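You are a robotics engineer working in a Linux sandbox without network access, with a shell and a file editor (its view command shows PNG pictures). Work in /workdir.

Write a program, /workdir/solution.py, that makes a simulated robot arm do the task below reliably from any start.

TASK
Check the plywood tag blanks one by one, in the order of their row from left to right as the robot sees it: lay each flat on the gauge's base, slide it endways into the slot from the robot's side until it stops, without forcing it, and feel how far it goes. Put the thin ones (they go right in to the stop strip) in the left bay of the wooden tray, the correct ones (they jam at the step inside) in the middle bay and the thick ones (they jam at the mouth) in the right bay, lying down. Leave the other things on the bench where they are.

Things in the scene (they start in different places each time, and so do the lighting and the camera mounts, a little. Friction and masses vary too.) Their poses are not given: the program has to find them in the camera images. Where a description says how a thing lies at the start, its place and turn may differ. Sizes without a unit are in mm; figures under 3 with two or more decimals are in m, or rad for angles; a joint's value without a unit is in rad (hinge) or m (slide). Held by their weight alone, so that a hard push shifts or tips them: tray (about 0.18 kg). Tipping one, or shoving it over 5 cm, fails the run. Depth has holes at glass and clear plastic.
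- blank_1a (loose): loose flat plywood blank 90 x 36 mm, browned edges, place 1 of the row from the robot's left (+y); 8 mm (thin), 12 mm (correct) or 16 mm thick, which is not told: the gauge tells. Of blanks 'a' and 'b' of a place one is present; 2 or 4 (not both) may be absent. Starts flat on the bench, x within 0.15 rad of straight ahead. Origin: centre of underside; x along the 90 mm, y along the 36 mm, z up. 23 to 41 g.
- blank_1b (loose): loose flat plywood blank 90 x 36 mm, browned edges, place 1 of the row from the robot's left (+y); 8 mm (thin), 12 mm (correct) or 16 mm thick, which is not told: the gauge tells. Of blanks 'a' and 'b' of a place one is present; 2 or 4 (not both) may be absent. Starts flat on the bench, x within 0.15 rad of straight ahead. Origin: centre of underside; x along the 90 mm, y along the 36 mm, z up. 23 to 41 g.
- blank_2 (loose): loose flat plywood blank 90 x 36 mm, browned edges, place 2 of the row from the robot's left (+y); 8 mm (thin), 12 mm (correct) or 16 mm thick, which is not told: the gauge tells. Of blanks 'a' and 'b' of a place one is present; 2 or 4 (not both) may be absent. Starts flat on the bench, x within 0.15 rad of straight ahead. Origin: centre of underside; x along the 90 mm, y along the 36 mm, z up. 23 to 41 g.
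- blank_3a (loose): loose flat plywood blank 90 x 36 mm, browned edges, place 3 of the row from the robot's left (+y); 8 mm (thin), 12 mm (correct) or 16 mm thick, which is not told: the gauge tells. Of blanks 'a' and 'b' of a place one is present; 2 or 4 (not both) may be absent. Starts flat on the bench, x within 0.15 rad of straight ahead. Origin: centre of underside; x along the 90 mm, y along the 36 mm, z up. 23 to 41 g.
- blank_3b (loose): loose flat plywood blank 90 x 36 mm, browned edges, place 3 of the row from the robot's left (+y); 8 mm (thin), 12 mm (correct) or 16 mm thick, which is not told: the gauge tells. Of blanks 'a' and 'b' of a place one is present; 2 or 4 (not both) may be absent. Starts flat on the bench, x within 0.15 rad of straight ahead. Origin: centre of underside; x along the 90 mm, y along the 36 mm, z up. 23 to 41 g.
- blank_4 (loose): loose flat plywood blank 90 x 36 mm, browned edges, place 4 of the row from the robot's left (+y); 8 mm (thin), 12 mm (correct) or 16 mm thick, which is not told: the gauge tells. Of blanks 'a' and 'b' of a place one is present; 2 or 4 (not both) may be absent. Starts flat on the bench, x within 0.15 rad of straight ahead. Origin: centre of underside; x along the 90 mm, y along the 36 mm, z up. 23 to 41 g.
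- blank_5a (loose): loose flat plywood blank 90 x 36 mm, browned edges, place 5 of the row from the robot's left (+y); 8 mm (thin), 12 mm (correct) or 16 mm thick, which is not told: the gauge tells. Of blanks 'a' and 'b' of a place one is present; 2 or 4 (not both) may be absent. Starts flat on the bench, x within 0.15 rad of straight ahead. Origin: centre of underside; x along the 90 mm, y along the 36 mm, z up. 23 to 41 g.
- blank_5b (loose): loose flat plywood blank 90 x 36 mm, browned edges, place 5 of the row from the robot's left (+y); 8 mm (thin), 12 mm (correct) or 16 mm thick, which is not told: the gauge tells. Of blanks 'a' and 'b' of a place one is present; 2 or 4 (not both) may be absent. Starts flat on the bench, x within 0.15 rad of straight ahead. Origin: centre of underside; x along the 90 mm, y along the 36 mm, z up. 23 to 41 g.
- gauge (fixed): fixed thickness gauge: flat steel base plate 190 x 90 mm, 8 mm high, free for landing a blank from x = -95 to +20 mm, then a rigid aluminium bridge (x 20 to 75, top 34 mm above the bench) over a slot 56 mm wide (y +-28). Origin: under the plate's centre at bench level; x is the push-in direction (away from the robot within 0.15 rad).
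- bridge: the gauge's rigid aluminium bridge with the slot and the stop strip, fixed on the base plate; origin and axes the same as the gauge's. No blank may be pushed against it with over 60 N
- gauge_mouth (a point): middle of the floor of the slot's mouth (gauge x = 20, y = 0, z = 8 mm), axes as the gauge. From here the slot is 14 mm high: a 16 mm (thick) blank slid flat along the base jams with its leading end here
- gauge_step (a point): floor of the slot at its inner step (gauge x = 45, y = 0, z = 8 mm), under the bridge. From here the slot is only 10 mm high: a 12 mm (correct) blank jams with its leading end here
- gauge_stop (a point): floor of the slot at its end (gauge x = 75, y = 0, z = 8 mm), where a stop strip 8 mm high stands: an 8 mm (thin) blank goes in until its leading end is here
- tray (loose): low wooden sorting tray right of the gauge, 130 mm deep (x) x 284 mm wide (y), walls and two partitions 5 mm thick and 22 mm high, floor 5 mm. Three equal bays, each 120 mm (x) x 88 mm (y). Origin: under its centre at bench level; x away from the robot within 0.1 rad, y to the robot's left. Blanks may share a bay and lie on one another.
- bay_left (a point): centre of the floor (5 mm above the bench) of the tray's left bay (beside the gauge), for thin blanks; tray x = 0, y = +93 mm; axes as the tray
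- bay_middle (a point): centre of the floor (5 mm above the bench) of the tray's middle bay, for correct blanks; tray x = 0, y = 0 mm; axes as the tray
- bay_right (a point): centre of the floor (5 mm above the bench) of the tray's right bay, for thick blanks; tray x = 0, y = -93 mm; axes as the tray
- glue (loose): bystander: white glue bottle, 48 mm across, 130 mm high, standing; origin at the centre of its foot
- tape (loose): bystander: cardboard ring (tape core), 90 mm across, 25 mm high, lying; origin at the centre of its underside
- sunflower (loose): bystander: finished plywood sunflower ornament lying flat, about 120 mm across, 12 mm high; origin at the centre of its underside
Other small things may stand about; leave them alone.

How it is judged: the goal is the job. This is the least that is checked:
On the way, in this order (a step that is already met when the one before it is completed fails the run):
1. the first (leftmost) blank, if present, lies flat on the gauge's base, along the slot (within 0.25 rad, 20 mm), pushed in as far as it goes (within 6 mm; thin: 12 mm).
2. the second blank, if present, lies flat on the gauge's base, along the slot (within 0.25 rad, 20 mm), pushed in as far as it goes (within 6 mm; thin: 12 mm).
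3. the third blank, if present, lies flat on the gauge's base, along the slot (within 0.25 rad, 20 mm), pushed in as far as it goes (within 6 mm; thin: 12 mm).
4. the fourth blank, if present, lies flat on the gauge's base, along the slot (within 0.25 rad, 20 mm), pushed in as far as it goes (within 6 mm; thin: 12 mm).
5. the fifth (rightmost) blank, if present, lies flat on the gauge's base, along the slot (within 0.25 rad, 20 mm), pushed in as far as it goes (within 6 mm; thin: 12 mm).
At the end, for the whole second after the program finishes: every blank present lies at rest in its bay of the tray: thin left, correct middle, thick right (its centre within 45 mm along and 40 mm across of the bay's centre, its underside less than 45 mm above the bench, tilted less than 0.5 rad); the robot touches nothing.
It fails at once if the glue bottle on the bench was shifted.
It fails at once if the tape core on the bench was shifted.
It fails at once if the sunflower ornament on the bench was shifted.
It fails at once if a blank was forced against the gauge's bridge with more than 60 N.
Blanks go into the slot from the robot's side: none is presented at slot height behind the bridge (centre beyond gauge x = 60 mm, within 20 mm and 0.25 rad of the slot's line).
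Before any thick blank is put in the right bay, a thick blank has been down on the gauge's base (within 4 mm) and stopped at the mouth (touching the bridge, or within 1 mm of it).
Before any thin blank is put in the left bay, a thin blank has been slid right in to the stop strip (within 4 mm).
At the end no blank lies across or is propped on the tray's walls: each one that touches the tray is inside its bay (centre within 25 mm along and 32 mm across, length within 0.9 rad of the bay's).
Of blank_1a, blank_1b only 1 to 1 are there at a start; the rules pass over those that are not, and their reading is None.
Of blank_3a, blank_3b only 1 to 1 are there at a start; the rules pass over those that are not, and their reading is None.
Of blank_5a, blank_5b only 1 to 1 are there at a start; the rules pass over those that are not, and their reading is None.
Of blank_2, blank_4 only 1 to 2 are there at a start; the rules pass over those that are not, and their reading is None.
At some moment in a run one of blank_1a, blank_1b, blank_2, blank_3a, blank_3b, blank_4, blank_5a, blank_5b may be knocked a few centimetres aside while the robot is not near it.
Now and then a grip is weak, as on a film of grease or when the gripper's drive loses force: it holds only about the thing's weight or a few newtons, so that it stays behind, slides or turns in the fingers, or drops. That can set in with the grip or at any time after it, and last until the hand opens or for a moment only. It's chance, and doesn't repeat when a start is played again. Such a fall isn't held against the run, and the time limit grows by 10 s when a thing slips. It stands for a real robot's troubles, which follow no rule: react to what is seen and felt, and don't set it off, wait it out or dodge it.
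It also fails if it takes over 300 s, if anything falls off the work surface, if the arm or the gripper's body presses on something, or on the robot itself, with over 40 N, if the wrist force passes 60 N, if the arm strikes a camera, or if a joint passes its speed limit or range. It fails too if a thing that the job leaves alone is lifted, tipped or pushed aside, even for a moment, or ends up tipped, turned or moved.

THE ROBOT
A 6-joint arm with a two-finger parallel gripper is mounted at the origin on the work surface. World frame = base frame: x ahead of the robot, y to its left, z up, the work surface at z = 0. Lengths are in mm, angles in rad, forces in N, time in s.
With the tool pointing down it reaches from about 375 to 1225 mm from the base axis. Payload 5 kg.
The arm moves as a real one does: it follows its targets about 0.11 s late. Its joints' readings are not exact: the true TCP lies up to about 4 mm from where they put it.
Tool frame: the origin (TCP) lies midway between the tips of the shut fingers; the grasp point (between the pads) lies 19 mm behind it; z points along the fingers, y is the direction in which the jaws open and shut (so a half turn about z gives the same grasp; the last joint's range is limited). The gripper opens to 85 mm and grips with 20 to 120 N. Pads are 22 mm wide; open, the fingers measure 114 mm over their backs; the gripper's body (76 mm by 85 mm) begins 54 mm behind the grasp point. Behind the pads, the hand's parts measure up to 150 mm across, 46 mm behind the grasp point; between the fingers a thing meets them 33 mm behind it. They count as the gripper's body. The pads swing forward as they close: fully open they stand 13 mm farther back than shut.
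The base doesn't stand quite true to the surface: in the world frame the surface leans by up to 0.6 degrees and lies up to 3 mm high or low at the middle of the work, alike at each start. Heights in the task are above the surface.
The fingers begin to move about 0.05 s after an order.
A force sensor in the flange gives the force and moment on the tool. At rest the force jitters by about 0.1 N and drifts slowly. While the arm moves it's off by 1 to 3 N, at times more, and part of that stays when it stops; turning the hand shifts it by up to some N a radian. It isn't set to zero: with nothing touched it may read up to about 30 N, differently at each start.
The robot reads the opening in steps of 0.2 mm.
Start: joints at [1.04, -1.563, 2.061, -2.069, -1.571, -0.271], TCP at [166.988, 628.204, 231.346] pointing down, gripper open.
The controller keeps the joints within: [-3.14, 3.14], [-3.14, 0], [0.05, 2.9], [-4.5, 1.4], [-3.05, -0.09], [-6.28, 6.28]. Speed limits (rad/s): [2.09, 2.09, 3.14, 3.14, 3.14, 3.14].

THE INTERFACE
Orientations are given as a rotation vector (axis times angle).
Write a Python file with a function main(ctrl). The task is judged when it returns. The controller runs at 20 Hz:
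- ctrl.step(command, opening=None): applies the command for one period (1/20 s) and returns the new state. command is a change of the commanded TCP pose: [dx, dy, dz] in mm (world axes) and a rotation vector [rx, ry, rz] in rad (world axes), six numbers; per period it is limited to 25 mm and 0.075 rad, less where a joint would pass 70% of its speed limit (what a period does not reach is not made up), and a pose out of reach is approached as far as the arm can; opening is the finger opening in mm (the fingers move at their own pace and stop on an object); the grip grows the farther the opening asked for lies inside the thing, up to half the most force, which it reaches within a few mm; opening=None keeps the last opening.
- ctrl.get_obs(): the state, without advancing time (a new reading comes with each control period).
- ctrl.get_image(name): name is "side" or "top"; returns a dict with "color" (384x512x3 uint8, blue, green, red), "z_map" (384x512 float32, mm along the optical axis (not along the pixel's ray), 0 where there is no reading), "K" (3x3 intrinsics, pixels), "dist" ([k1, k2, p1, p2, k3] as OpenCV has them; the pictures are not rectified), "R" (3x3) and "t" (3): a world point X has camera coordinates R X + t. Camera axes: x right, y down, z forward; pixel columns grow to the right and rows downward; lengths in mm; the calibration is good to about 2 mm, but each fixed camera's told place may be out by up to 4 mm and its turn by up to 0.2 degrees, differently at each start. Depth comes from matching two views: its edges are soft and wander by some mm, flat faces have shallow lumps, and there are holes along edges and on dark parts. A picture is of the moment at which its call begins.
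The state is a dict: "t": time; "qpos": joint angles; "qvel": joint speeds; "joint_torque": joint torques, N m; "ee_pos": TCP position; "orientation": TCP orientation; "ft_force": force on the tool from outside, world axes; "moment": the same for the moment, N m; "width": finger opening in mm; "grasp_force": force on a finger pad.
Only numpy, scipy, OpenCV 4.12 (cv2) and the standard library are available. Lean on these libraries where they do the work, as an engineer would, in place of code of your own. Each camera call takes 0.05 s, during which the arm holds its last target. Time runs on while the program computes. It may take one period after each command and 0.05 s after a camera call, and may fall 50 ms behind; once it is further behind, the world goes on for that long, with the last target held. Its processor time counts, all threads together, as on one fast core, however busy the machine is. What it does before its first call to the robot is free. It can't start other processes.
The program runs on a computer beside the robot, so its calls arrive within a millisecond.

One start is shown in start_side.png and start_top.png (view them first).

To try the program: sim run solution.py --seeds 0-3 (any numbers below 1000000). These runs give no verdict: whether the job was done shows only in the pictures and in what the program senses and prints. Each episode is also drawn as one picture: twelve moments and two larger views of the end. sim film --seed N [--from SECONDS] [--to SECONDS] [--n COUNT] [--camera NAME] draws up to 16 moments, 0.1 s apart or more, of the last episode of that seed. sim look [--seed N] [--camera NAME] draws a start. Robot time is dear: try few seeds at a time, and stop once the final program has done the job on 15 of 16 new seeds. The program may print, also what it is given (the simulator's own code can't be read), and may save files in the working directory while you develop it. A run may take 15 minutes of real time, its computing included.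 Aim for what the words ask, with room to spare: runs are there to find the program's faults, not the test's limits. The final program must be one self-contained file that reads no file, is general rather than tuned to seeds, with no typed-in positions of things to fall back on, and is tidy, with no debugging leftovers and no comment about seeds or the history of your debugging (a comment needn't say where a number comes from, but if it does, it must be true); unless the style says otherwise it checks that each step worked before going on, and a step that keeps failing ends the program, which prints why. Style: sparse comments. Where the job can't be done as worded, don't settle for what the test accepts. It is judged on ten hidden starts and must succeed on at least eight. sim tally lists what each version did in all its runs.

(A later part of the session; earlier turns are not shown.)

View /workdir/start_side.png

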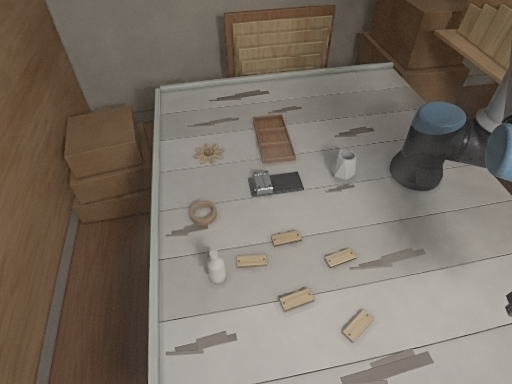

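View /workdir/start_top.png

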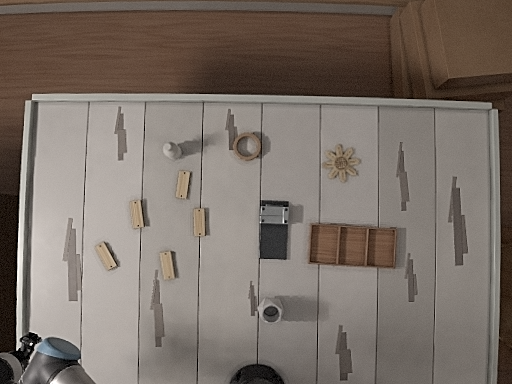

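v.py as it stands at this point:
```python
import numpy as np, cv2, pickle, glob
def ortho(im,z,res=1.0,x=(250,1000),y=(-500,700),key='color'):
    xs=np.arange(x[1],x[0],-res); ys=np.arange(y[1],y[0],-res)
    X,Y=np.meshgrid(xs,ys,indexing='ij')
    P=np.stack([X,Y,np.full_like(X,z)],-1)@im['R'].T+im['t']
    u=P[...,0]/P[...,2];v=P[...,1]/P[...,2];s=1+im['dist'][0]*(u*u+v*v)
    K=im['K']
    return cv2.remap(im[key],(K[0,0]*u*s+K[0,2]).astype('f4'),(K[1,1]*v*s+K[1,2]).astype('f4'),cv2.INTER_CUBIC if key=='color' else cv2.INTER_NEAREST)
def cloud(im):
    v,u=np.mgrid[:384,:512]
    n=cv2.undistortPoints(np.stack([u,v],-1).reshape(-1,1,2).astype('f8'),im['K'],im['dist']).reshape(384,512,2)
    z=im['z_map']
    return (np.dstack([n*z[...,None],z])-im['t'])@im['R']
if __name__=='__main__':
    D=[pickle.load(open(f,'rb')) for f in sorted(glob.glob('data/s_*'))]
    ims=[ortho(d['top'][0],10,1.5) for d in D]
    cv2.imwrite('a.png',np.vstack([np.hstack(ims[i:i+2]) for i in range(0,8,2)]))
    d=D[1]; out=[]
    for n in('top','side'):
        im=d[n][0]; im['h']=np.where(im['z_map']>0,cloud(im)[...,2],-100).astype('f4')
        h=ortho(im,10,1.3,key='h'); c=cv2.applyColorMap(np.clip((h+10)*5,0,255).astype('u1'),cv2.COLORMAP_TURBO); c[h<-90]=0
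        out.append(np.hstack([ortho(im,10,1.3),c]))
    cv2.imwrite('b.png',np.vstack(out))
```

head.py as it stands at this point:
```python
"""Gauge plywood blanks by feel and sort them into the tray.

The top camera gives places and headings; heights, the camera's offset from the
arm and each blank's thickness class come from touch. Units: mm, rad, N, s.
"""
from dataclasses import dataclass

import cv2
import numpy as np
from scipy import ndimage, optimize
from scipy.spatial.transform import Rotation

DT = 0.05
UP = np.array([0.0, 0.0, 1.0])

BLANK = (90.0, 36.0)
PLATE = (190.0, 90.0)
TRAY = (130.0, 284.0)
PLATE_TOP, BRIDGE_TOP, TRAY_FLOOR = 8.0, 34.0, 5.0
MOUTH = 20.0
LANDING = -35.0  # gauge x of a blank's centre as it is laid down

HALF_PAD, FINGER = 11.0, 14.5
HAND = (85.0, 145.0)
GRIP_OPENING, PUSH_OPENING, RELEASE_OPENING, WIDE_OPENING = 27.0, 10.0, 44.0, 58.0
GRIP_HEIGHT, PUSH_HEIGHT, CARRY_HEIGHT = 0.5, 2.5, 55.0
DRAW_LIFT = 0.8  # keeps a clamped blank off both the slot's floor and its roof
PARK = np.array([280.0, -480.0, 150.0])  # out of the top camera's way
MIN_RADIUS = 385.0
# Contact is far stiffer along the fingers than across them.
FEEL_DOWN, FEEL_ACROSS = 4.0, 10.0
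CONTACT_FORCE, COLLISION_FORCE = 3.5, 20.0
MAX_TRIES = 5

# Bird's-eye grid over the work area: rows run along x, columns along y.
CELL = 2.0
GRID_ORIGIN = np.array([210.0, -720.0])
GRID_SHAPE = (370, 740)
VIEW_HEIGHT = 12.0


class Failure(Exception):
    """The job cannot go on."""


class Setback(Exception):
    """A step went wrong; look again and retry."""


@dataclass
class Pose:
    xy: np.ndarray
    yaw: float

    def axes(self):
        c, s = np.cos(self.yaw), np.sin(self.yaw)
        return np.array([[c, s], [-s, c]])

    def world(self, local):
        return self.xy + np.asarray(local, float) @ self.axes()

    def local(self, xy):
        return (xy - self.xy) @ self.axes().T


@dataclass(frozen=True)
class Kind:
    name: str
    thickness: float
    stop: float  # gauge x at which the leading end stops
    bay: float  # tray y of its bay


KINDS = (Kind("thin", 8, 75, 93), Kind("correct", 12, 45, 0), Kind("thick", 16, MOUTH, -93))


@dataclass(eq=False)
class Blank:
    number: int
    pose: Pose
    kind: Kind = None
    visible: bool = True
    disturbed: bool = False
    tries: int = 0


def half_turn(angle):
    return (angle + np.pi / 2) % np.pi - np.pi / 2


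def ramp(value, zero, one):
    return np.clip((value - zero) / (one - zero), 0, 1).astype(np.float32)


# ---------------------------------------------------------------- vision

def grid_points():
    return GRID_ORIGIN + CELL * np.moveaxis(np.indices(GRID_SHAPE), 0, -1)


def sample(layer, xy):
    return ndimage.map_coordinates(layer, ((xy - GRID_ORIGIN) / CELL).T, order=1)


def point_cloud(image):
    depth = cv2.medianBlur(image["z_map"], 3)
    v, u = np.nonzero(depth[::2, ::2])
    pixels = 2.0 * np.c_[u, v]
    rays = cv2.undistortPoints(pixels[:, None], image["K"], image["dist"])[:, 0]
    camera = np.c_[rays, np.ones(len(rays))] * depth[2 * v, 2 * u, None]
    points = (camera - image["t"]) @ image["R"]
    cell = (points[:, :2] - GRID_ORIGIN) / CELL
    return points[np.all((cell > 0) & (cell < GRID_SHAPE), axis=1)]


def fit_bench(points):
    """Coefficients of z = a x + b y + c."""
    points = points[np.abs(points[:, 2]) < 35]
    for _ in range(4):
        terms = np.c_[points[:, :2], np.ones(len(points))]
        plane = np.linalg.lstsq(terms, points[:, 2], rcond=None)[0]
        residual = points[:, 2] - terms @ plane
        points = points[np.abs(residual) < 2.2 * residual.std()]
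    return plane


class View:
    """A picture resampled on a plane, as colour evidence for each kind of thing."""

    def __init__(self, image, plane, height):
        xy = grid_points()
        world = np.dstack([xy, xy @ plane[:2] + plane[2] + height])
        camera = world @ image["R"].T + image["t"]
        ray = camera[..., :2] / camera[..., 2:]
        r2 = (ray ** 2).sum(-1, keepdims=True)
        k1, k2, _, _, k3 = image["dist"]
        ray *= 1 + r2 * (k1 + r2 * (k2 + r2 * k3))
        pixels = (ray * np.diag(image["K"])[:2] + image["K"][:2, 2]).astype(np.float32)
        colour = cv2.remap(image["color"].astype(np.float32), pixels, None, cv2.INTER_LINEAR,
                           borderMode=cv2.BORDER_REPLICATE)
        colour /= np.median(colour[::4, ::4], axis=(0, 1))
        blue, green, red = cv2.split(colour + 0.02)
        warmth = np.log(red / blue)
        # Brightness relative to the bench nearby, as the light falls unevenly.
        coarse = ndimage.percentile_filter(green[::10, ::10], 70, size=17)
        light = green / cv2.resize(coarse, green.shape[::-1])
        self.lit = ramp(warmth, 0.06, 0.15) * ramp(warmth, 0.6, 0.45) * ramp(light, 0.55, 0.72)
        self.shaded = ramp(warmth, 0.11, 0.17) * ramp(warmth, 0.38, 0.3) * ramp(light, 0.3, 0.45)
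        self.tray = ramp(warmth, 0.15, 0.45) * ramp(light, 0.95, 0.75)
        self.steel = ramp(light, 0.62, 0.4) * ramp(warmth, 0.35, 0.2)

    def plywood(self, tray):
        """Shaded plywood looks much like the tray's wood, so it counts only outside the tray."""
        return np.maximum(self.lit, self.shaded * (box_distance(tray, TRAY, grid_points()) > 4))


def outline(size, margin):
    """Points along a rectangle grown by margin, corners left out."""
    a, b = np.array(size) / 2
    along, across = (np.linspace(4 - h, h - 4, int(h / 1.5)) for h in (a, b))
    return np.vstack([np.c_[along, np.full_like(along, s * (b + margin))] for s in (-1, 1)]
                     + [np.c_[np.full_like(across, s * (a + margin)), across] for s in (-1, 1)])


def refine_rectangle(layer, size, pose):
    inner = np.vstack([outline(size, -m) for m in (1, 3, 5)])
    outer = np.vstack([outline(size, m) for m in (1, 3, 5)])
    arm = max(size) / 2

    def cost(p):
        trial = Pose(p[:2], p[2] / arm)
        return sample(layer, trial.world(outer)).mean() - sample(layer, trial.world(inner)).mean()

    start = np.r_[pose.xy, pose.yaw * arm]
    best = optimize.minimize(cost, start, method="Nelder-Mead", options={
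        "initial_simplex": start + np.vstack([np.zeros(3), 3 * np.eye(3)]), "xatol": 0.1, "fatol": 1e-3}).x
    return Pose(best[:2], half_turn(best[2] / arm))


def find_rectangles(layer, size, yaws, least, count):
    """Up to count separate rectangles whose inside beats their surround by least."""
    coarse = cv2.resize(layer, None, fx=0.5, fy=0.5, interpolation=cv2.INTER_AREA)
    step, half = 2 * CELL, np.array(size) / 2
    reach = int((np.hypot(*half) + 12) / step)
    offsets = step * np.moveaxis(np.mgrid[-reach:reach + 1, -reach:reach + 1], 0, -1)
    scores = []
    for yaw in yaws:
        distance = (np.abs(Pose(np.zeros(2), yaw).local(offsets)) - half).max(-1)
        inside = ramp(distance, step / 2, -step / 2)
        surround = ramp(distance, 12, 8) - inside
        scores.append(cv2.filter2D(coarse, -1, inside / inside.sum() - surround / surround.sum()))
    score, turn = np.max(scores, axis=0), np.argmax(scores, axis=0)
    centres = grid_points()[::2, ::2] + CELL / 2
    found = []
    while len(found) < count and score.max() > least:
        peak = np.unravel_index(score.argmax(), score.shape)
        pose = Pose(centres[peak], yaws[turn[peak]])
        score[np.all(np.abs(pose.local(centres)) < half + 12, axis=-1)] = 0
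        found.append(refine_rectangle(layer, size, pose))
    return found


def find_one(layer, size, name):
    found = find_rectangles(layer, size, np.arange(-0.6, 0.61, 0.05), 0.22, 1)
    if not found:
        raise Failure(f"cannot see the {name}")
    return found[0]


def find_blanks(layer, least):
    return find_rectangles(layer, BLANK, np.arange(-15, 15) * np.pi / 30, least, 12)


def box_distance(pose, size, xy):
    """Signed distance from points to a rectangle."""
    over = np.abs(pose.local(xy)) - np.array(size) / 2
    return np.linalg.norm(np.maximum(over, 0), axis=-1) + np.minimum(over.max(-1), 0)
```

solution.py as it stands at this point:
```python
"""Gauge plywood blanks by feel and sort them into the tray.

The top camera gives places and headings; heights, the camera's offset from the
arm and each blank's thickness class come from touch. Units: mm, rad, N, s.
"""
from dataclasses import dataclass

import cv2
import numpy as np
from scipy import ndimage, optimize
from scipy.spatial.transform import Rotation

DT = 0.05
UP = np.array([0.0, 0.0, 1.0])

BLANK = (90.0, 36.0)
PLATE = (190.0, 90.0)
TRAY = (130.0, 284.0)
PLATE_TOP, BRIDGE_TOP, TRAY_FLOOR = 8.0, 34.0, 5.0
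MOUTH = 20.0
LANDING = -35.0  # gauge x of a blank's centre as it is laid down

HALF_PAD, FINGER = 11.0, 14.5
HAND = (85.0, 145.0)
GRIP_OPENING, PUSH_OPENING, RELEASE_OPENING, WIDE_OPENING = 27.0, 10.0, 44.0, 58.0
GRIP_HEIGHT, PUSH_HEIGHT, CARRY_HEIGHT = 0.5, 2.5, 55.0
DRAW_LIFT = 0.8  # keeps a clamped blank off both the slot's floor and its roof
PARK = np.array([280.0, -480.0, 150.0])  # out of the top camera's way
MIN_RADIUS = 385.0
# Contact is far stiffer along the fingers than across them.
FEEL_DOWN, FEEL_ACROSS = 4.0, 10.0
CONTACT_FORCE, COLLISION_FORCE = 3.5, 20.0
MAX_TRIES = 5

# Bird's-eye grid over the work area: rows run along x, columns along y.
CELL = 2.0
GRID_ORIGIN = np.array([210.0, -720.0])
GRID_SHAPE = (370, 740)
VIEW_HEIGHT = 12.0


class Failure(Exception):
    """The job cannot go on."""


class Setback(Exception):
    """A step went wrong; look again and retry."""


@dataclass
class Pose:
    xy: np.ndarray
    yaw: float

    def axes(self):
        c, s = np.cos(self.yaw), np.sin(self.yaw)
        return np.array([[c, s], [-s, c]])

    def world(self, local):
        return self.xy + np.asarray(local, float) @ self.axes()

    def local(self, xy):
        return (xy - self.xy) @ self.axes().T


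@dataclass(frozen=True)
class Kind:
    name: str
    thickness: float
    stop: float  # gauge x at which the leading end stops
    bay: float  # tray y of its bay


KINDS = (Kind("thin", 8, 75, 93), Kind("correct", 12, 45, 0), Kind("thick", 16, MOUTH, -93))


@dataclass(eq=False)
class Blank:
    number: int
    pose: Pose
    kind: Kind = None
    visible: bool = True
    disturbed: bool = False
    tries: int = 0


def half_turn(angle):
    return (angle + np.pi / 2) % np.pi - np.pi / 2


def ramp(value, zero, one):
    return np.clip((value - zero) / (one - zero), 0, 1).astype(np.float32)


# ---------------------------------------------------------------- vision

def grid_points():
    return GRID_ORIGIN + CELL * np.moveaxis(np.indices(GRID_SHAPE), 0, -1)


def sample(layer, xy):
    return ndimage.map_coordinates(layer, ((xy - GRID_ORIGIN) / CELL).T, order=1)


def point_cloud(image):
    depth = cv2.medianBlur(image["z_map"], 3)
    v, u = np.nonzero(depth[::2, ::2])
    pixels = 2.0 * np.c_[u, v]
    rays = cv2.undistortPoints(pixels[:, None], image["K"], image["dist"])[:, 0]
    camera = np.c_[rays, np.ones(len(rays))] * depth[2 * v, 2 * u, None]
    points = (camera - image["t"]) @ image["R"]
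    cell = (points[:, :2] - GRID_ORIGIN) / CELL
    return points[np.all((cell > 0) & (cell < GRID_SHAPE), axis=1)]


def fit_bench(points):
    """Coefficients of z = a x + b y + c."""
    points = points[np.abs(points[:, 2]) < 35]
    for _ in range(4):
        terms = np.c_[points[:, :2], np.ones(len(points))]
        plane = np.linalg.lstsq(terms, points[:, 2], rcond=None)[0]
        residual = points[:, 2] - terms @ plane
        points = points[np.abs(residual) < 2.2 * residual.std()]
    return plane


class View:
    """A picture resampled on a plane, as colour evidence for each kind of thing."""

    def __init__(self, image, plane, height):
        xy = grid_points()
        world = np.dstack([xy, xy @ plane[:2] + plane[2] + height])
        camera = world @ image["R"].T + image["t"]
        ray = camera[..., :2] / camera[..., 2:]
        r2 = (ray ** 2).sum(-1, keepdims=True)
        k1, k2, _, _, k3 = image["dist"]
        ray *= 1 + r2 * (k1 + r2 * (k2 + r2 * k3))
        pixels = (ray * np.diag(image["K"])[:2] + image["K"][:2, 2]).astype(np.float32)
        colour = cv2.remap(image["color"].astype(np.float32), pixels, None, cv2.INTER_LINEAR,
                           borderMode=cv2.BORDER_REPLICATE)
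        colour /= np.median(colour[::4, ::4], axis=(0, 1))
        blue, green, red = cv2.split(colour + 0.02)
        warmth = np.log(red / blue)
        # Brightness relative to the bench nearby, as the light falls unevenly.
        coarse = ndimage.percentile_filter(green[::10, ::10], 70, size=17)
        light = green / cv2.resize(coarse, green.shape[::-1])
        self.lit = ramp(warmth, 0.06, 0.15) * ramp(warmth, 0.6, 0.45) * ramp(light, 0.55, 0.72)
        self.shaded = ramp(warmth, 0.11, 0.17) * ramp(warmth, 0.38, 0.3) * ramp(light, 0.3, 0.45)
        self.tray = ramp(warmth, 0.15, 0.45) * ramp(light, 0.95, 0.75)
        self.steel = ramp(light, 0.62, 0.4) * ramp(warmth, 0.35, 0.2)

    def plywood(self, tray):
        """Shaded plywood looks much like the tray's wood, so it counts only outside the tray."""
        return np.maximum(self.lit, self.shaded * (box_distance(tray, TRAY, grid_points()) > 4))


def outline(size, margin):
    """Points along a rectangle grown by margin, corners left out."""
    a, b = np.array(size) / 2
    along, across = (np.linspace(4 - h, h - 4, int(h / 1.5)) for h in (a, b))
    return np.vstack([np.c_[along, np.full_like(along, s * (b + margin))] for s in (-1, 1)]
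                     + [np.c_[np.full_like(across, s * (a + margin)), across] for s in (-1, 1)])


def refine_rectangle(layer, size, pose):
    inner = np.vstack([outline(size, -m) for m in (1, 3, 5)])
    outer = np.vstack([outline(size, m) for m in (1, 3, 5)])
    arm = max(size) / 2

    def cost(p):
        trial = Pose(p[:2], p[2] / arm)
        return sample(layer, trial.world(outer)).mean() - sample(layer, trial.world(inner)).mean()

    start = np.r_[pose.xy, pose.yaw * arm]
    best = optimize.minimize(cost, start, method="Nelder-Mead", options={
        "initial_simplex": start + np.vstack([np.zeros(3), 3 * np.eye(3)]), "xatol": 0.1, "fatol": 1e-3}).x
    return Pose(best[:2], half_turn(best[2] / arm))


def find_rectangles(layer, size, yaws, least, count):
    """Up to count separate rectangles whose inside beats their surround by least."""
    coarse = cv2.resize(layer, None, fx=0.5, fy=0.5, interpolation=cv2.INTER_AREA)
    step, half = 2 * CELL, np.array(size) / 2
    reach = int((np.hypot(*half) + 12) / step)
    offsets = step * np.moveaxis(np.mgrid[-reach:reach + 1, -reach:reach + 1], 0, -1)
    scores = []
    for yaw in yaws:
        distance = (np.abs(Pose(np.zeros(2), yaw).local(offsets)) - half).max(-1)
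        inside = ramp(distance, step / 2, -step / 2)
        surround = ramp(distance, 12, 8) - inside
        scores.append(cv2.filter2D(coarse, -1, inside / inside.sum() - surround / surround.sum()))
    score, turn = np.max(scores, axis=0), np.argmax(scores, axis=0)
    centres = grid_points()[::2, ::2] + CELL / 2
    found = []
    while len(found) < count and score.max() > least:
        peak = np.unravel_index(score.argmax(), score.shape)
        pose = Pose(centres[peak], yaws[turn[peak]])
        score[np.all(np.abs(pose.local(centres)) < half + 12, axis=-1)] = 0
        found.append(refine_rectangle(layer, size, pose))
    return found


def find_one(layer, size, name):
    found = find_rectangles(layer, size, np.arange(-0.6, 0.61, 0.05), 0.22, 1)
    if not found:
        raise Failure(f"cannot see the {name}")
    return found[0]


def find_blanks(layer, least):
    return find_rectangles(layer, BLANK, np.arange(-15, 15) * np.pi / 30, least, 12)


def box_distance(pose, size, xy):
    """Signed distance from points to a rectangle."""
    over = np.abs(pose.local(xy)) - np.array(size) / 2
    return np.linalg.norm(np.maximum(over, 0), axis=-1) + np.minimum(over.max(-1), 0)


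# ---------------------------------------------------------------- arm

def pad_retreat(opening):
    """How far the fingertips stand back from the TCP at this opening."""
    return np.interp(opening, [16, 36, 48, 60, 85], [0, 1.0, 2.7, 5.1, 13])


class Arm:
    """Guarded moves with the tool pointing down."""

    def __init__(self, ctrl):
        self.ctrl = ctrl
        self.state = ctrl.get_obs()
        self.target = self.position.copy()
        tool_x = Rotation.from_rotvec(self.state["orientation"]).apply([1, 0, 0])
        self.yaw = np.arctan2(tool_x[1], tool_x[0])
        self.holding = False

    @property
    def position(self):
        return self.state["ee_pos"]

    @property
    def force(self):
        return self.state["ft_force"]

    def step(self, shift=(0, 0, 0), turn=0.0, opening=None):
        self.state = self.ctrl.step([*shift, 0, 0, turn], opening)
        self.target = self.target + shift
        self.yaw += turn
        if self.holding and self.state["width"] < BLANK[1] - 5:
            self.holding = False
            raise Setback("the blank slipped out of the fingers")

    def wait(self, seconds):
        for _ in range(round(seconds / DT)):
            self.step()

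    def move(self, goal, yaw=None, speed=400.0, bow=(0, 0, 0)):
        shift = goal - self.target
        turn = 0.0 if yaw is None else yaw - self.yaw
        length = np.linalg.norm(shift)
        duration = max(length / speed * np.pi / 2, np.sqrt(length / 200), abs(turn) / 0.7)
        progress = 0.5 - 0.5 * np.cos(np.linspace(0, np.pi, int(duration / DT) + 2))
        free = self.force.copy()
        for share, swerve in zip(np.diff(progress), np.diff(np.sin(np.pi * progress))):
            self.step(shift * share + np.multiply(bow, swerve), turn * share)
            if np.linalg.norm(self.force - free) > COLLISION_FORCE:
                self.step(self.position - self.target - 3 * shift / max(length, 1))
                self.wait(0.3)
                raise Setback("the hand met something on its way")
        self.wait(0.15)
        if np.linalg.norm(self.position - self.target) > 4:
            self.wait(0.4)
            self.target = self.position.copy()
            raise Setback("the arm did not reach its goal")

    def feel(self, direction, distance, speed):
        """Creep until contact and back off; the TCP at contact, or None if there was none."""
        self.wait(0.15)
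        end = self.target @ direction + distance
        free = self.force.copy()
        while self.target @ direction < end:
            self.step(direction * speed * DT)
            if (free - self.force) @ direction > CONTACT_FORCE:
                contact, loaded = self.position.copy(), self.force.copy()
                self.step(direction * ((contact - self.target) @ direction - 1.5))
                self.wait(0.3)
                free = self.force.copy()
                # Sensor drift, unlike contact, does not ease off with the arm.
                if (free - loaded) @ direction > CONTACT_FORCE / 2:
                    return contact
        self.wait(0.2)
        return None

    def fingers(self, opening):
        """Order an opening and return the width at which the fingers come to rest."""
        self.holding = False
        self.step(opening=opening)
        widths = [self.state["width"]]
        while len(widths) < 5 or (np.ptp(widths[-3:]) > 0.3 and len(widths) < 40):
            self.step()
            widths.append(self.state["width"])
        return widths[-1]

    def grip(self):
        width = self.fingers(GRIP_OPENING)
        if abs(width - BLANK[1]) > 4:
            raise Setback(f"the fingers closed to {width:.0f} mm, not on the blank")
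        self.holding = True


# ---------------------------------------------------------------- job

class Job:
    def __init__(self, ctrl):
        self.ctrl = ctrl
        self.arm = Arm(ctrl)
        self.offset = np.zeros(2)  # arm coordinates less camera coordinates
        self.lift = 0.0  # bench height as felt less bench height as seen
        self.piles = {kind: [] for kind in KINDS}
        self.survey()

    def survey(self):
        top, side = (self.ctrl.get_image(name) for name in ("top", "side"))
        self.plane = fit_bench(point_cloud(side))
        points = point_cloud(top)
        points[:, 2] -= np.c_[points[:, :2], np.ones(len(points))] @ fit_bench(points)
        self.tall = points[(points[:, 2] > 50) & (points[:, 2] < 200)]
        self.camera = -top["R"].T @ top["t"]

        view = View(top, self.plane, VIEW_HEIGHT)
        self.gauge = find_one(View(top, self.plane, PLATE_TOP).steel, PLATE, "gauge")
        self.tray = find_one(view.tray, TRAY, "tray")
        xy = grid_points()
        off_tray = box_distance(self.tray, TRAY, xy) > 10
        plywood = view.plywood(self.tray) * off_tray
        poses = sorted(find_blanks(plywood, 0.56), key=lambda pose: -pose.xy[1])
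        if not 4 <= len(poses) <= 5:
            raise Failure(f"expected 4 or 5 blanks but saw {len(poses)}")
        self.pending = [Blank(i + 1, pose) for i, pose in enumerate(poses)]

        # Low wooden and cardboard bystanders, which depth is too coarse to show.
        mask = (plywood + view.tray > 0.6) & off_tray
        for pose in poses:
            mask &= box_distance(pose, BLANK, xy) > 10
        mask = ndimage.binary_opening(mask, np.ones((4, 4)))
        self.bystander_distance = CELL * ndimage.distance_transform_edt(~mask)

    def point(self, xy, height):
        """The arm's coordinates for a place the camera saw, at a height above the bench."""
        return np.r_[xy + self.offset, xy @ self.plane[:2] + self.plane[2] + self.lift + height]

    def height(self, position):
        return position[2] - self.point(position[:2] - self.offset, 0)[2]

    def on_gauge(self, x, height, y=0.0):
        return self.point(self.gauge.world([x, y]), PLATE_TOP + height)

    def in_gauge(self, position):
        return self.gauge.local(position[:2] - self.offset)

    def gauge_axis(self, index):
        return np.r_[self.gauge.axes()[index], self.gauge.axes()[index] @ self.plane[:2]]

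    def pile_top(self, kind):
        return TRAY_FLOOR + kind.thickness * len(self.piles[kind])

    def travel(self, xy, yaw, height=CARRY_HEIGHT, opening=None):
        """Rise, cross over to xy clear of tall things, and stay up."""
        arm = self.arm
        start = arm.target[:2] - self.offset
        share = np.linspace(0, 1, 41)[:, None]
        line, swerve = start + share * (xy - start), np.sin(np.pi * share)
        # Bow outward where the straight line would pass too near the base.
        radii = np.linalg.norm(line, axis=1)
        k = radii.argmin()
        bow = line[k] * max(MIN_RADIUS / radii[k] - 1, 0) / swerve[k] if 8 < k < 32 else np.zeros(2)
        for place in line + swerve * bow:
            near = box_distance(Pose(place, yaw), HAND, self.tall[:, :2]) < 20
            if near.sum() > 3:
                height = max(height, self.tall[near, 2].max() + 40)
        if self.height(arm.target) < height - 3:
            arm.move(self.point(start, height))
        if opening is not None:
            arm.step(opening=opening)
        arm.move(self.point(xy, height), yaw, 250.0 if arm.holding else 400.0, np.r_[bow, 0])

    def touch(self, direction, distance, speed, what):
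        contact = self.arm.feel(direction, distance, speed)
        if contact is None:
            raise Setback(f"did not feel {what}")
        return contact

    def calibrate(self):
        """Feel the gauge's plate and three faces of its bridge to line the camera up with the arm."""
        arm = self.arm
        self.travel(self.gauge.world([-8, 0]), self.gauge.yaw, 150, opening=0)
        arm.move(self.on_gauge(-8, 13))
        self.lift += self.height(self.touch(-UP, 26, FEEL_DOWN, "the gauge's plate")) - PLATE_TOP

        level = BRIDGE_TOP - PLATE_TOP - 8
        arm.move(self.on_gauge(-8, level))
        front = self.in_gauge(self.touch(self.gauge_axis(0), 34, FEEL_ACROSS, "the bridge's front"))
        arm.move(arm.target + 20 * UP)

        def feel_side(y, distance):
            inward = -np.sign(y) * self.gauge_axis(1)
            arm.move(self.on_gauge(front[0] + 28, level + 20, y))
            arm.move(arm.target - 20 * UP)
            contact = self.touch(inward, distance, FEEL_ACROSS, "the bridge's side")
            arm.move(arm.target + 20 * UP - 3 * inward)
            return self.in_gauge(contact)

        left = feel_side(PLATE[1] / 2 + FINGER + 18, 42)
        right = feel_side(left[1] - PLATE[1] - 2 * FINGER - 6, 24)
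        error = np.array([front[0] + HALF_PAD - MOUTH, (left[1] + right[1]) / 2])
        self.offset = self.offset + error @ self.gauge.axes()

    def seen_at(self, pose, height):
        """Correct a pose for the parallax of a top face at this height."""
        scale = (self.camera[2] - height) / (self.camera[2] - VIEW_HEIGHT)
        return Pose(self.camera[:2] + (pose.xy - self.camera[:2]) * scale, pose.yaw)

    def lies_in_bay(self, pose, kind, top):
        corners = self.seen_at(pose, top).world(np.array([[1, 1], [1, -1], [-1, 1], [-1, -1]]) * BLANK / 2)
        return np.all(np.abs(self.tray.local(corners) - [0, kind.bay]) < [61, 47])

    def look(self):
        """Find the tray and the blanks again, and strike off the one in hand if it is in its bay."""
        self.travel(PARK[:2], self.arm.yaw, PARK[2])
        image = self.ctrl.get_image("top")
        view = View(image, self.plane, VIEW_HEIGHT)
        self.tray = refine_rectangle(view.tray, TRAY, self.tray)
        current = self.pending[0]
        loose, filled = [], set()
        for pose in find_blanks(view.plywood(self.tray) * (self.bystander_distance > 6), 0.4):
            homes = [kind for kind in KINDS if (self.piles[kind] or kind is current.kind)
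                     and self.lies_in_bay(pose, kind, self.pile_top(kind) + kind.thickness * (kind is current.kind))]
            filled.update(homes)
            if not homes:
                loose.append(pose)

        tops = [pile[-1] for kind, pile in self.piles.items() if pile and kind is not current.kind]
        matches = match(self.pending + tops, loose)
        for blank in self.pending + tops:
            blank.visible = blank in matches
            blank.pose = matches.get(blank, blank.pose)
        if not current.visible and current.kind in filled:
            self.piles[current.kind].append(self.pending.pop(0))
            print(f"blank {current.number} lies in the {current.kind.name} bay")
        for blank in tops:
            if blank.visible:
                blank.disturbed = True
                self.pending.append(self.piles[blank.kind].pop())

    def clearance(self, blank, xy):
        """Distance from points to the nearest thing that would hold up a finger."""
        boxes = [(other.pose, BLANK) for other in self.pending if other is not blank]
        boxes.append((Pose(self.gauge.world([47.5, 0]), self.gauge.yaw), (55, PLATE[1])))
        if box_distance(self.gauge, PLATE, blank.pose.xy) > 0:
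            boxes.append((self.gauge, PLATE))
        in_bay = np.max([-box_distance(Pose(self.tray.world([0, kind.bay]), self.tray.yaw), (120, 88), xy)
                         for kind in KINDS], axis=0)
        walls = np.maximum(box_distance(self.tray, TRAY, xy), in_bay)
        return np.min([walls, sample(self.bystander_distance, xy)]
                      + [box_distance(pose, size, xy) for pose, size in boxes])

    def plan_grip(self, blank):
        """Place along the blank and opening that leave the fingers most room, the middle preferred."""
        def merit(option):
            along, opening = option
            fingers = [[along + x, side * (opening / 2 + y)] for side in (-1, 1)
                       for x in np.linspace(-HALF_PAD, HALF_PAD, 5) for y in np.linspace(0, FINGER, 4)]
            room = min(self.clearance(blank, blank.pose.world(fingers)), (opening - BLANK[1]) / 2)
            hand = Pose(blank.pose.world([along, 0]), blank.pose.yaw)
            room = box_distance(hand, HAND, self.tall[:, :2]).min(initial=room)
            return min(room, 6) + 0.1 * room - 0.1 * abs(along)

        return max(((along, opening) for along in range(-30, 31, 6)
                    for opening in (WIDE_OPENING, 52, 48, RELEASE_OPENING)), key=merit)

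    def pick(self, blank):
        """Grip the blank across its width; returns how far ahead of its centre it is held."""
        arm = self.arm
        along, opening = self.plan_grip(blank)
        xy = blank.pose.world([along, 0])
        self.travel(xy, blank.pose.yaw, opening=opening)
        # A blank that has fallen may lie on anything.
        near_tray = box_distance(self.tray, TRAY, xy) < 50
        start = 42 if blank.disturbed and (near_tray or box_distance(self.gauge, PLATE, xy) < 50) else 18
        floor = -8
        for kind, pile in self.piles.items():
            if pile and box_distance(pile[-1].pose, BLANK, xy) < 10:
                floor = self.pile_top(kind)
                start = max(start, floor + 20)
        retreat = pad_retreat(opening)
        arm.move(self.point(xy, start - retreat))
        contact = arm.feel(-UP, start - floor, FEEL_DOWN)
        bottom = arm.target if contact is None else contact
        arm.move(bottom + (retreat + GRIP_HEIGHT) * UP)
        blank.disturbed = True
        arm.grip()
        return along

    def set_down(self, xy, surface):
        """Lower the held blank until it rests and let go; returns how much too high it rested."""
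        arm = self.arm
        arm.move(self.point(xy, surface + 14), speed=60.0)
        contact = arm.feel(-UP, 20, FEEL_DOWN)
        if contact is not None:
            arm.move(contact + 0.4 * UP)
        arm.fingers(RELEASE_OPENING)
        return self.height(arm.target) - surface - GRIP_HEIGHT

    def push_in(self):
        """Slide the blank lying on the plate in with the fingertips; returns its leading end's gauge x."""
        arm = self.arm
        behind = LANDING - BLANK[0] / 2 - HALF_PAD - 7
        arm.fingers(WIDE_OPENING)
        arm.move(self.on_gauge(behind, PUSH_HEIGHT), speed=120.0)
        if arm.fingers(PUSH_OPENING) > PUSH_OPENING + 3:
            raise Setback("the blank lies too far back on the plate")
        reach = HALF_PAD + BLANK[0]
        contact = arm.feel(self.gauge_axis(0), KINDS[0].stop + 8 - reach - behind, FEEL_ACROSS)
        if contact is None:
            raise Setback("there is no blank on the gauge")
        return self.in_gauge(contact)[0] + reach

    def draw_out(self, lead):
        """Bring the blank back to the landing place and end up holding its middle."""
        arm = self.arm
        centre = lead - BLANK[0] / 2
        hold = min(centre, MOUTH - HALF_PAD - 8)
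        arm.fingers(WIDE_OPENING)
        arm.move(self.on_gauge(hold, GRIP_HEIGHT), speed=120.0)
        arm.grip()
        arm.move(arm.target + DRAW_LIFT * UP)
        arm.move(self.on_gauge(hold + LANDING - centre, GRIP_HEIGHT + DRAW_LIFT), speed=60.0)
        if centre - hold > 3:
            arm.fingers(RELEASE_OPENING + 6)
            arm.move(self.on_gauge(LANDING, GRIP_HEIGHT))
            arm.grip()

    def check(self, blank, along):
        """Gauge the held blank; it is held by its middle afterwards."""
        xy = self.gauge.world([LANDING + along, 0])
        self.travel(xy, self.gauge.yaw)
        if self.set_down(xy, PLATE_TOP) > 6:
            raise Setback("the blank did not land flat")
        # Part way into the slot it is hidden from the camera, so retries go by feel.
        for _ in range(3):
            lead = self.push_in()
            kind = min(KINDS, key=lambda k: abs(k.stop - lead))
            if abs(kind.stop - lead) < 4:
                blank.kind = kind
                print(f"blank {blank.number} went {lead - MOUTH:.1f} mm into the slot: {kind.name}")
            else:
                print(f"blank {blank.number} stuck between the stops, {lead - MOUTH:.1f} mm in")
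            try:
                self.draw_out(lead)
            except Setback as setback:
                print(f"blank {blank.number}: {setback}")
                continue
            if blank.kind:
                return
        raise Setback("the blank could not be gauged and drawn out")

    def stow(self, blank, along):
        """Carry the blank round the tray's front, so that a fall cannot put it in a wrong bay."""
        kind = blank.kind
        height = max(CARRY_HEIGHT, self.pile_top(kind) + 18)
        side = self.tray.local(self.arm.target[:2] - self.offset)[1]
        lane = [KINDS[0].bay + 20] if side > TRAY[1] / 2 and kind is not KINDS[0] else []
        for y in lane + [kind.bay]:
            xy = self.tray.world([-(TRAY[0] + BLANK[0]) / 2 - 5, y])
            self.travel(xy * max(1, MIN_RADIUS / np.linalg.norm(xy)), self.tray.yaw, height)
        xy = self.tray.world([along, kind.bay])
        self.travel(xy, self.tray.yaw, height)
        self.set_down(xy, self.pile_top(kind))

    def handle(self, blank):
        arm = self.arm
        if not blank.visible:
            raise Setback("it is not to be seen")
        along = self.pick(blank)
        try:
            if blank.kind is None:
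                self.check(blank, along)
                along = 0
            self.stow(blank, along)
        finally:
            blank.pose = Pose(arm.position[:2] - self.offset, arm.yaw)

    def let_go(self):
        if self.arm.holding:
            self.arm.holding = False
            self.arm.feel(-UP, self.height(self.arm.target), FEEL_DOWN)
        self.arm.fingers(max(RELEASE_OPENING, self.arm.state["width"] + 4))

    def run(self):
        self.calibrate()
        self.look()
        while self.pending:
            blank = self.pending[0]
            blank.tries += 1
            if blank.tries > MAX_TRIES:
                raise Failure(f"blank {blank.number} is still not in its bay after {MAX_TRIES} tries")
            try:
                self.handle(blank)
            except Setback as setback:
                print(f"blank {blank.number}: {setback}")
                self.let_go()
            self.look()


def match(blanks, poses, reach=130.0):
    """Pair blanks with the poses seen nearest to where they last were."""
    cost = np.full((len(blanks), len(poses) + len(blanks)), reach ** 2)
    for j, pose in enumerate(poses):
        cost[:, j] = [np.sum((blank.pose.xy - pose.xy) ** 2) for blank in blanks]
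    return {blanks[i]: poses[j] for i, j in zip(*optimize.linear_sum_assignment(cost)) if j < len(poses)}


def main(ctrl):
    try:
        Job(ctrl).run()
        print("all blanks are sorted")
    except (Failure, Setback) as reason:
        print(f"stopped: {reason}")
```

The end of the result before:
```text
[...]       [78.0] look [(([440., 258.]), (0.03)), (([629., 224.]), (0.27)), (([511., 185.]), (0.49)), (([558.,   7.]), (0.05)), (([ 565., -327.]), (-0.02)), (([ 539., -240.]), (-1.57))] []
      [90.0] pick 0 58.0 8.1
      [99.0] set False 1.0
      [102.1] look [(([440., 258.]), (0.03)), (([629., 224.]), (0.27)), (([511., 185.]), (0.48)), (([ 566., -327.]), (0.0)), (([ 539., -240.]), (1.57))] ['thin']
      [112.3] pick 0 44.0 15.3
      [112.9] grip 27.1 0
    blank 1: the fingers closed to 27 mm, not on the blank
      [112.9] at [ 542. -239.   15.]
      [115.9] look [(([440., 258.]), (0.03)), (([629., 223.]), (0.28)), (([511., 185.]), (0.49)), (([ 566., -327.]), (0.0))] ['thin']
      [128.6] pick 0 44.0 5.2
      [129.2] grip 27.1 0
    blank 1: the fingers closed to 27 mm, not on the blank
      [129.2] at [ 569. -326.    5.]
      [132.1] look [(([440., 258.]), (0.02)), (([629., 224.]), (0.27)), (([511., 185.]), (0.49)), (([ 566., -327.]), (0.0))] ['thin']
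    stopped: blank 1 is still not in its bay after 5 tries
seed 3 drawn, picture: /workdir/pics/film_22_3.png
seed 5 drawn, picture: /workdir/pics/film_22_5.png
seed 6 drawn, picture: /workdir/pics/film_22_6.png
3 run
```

```bash
cd /workdir; cat > t6.py <<'E'
from head import *
import pickle,glob
from v import ortho
pl=np.array([.007,.001,-5]); rows=[]
for f in ['data/l_22775262_102.pkl',sorted(glob.glob('data/l_22775321*'))[3],sorted(glob.glob('data/l_22775345*'))[5],sorted(glob.glob('data/l_22536307*'))[-1]]:
    im=pickle.load(open(f,'rb')); v=View(im,pl,12); t=find_one(v.tray,TRAY,'')
    o=ortho(im,12,2,(210,950),(-720,760)); g=o[::-1,::-1,1].astype('f4'); m=box_distance(t,TRAY,grid_points())<0
    r=g/np.median(g[m]); c=lambda x:cv2.cvtColor((np.clip(x,0,1)[::-1,::-1]*255).astype('u1'),cv2.COLOR_GRAY2BGR)
    rows.append(np.hstack([x[110:360,180:680] for x in (o,c(v.plywood(t)),cv2.applyColorMap(c((r-1)),cv2.COLORMAP_TURBO))]))
cv2.imwrite('a.png',np.vstack(rows))
E
python3 t6.py
```

View /workdir/a.png

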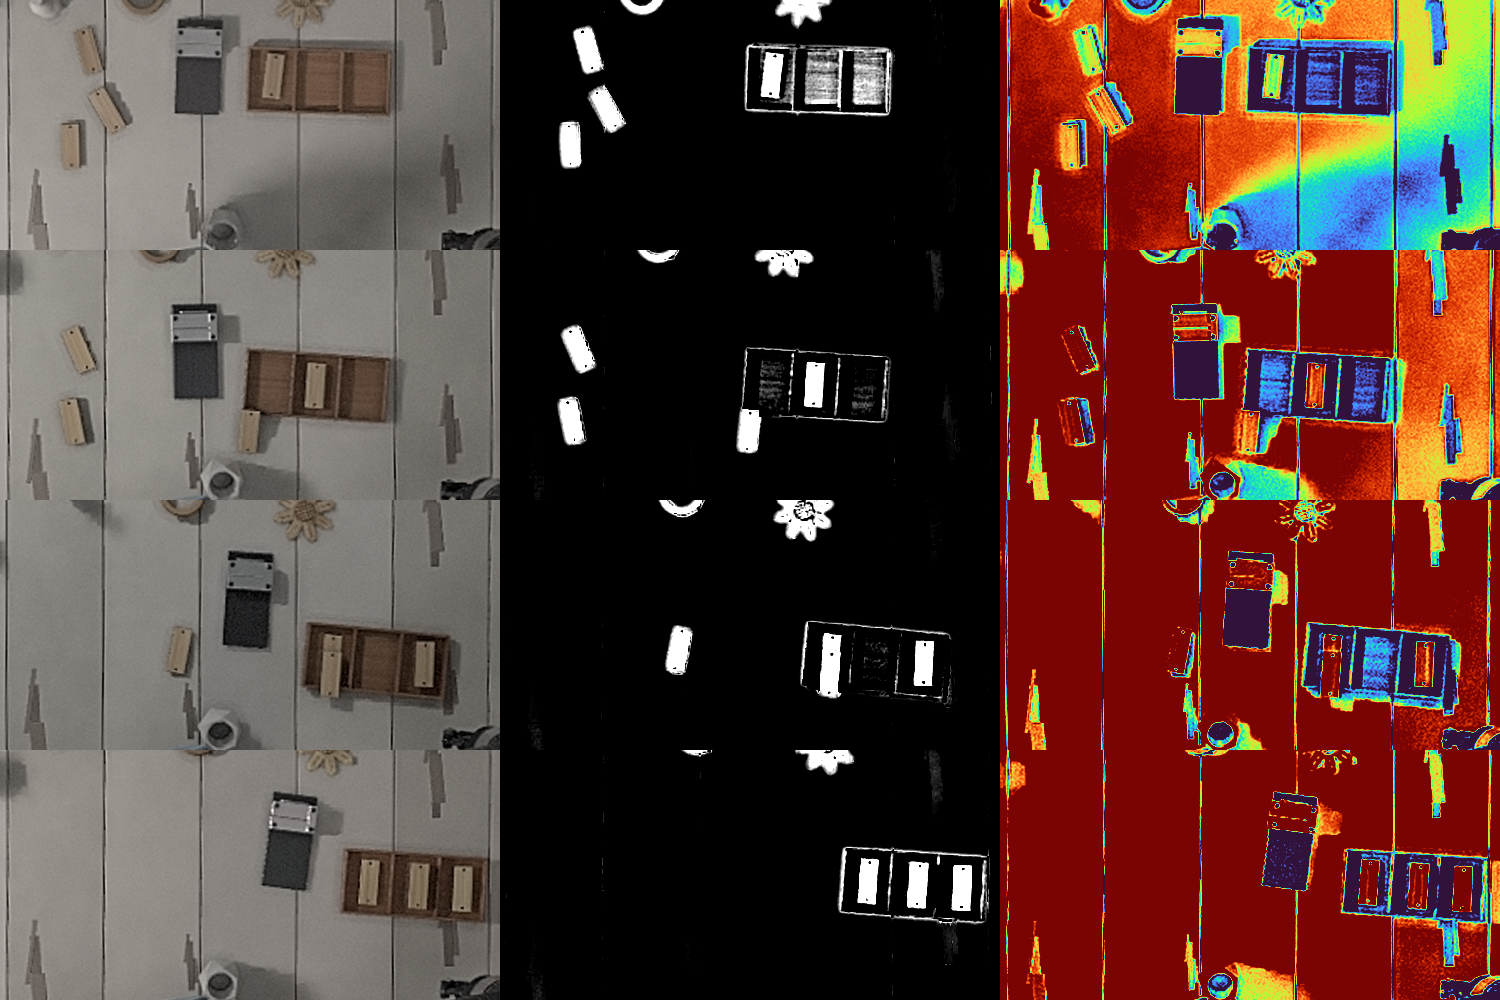

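```bash
cd /workdir; python3 - <<'E'
s=open('head.py').read()
def R(a,b):
    global s
    assert s.count(a)==1,a
    s=s.replace(a,b)
a=s.index("\n    def plywood("); b=s.index("\n\ndef outline")
s=s[:a]+s[b:]
R("self.lit = ramp(warmth, 0.06, 0.15) * ramp(warmth, 0.6, 0.45) * ramp(light, 0.55, 0.72)","lit = ramp(warmth, 0.06, 0.15) * ramp(warmth, 0.6, 0.45) * ramp(light, 0.55, 0.72)")
R("        self.shaded = ramp","        shaded = ramp")
R("        self.tray = ramp","        self.plywood = np.maximum(lit, shaded)\n        self.pallor = blue + green\n        self.tray = ramp")
R('''def box_distance(''','''def plywood_layer(view, tray, empty_view, empty_tray):
    """Plywood evidence; in the tray, whose wood is of like colour, what is paler than the empty tray."""
    xy = grid_points()
    inside = box_distance(tray, TRAY, xy) < 0
    empty = sample(empty_view.pallor, empty_tray.world(tray.local(xy[inside])))
    layer = view.plywood.copy()
    layer[inside] = ramp(view.pallor[inside] / empty, 1.15, 1.4)
    return layer


def box_distance(''')
open('head.py','w').write(s)
s=open('arm.py').read()
R("view.plywood(self.tray) * off_tray","view.plywood * off_tray")
R("find_blanks(view.plywood(self.tray) * (","find_blanks(plywood * (")
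R('''        current = self.pending[0]
        loose''','''        self.empty = self.empty or (view, self.tray)
        plywood = plywood_layer(view, self.tray, *self.empty)
        current = self.pending[0]
        loose''')
R("        self.survey()\n","        self.empty = None  # the tray's first view and pose with the arm parked\n        self.survey()\n")
R("PARK[:2], self.arm.yaw, PARK[2]","PARK[:2], 0.0, PARK[2]")
open('arm.py','w').write(s)
s=open('head.py').read()
R("MAX_TRIES = 5","MAX_TRIES = 6")
open('head.py','w').write(s)
E
cat > t7.py <<'E'
from head import *
import pickle,glob
pl=np.array([.007,.001,-5]); out=[]
tags=sorted({f.split('_')[1] for f in glob.glob('data/l_*')})
for tag in tags[1:]:
    e=None; r=[]
    for f in sorted(glob.glob('data/l_%s_*'%tag)):
        v=View(pickle.load(open(f,'rb')),pl,12); t=refine_rectangle(v.tray,TRAY,t) if e else find_one(v.tray,TRAY,''); e=e or (v,t)
        L=plywood_layer(v,t,*e)
        r.append(''.join(str(sum(box_distance(t,TRAY,b.xy)<70 for b in find_blanks(L,th))) for th in (.25,.4,.7)))
    print(tag,r); out.append(L[::-1,::-1][110:360,250:740])
cv2.imwrite('a.png',(np.vstack([np.hstack(out[i:i+3]) for i in (0,3,6)])*255).astype('u1'))
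E
python3 t7.py
```

View /workdir/a.png

```text
22279130 ['000', '111', '222', '222', '333']
22279141 ['000', '111', '222', '222', '333', '333', '333']
22536307 ['000', '111', '111', '222', '222', '333', '333']
22536324 ['000', '111', '111', '222', '222', '222', '333']
22536440 ['000', '111', '111', '222', '333']
22536496 ['000', '111', '222', '222', '333', '333']
22775262 ['100', '100', '000', '210', '210', '110']
22775321 ['000', '000', '111', '222', '111', '222', '332', '332', '333']
22775345 ['000', '000', '111', '222', '222', '332', '222', '332', '333']
```

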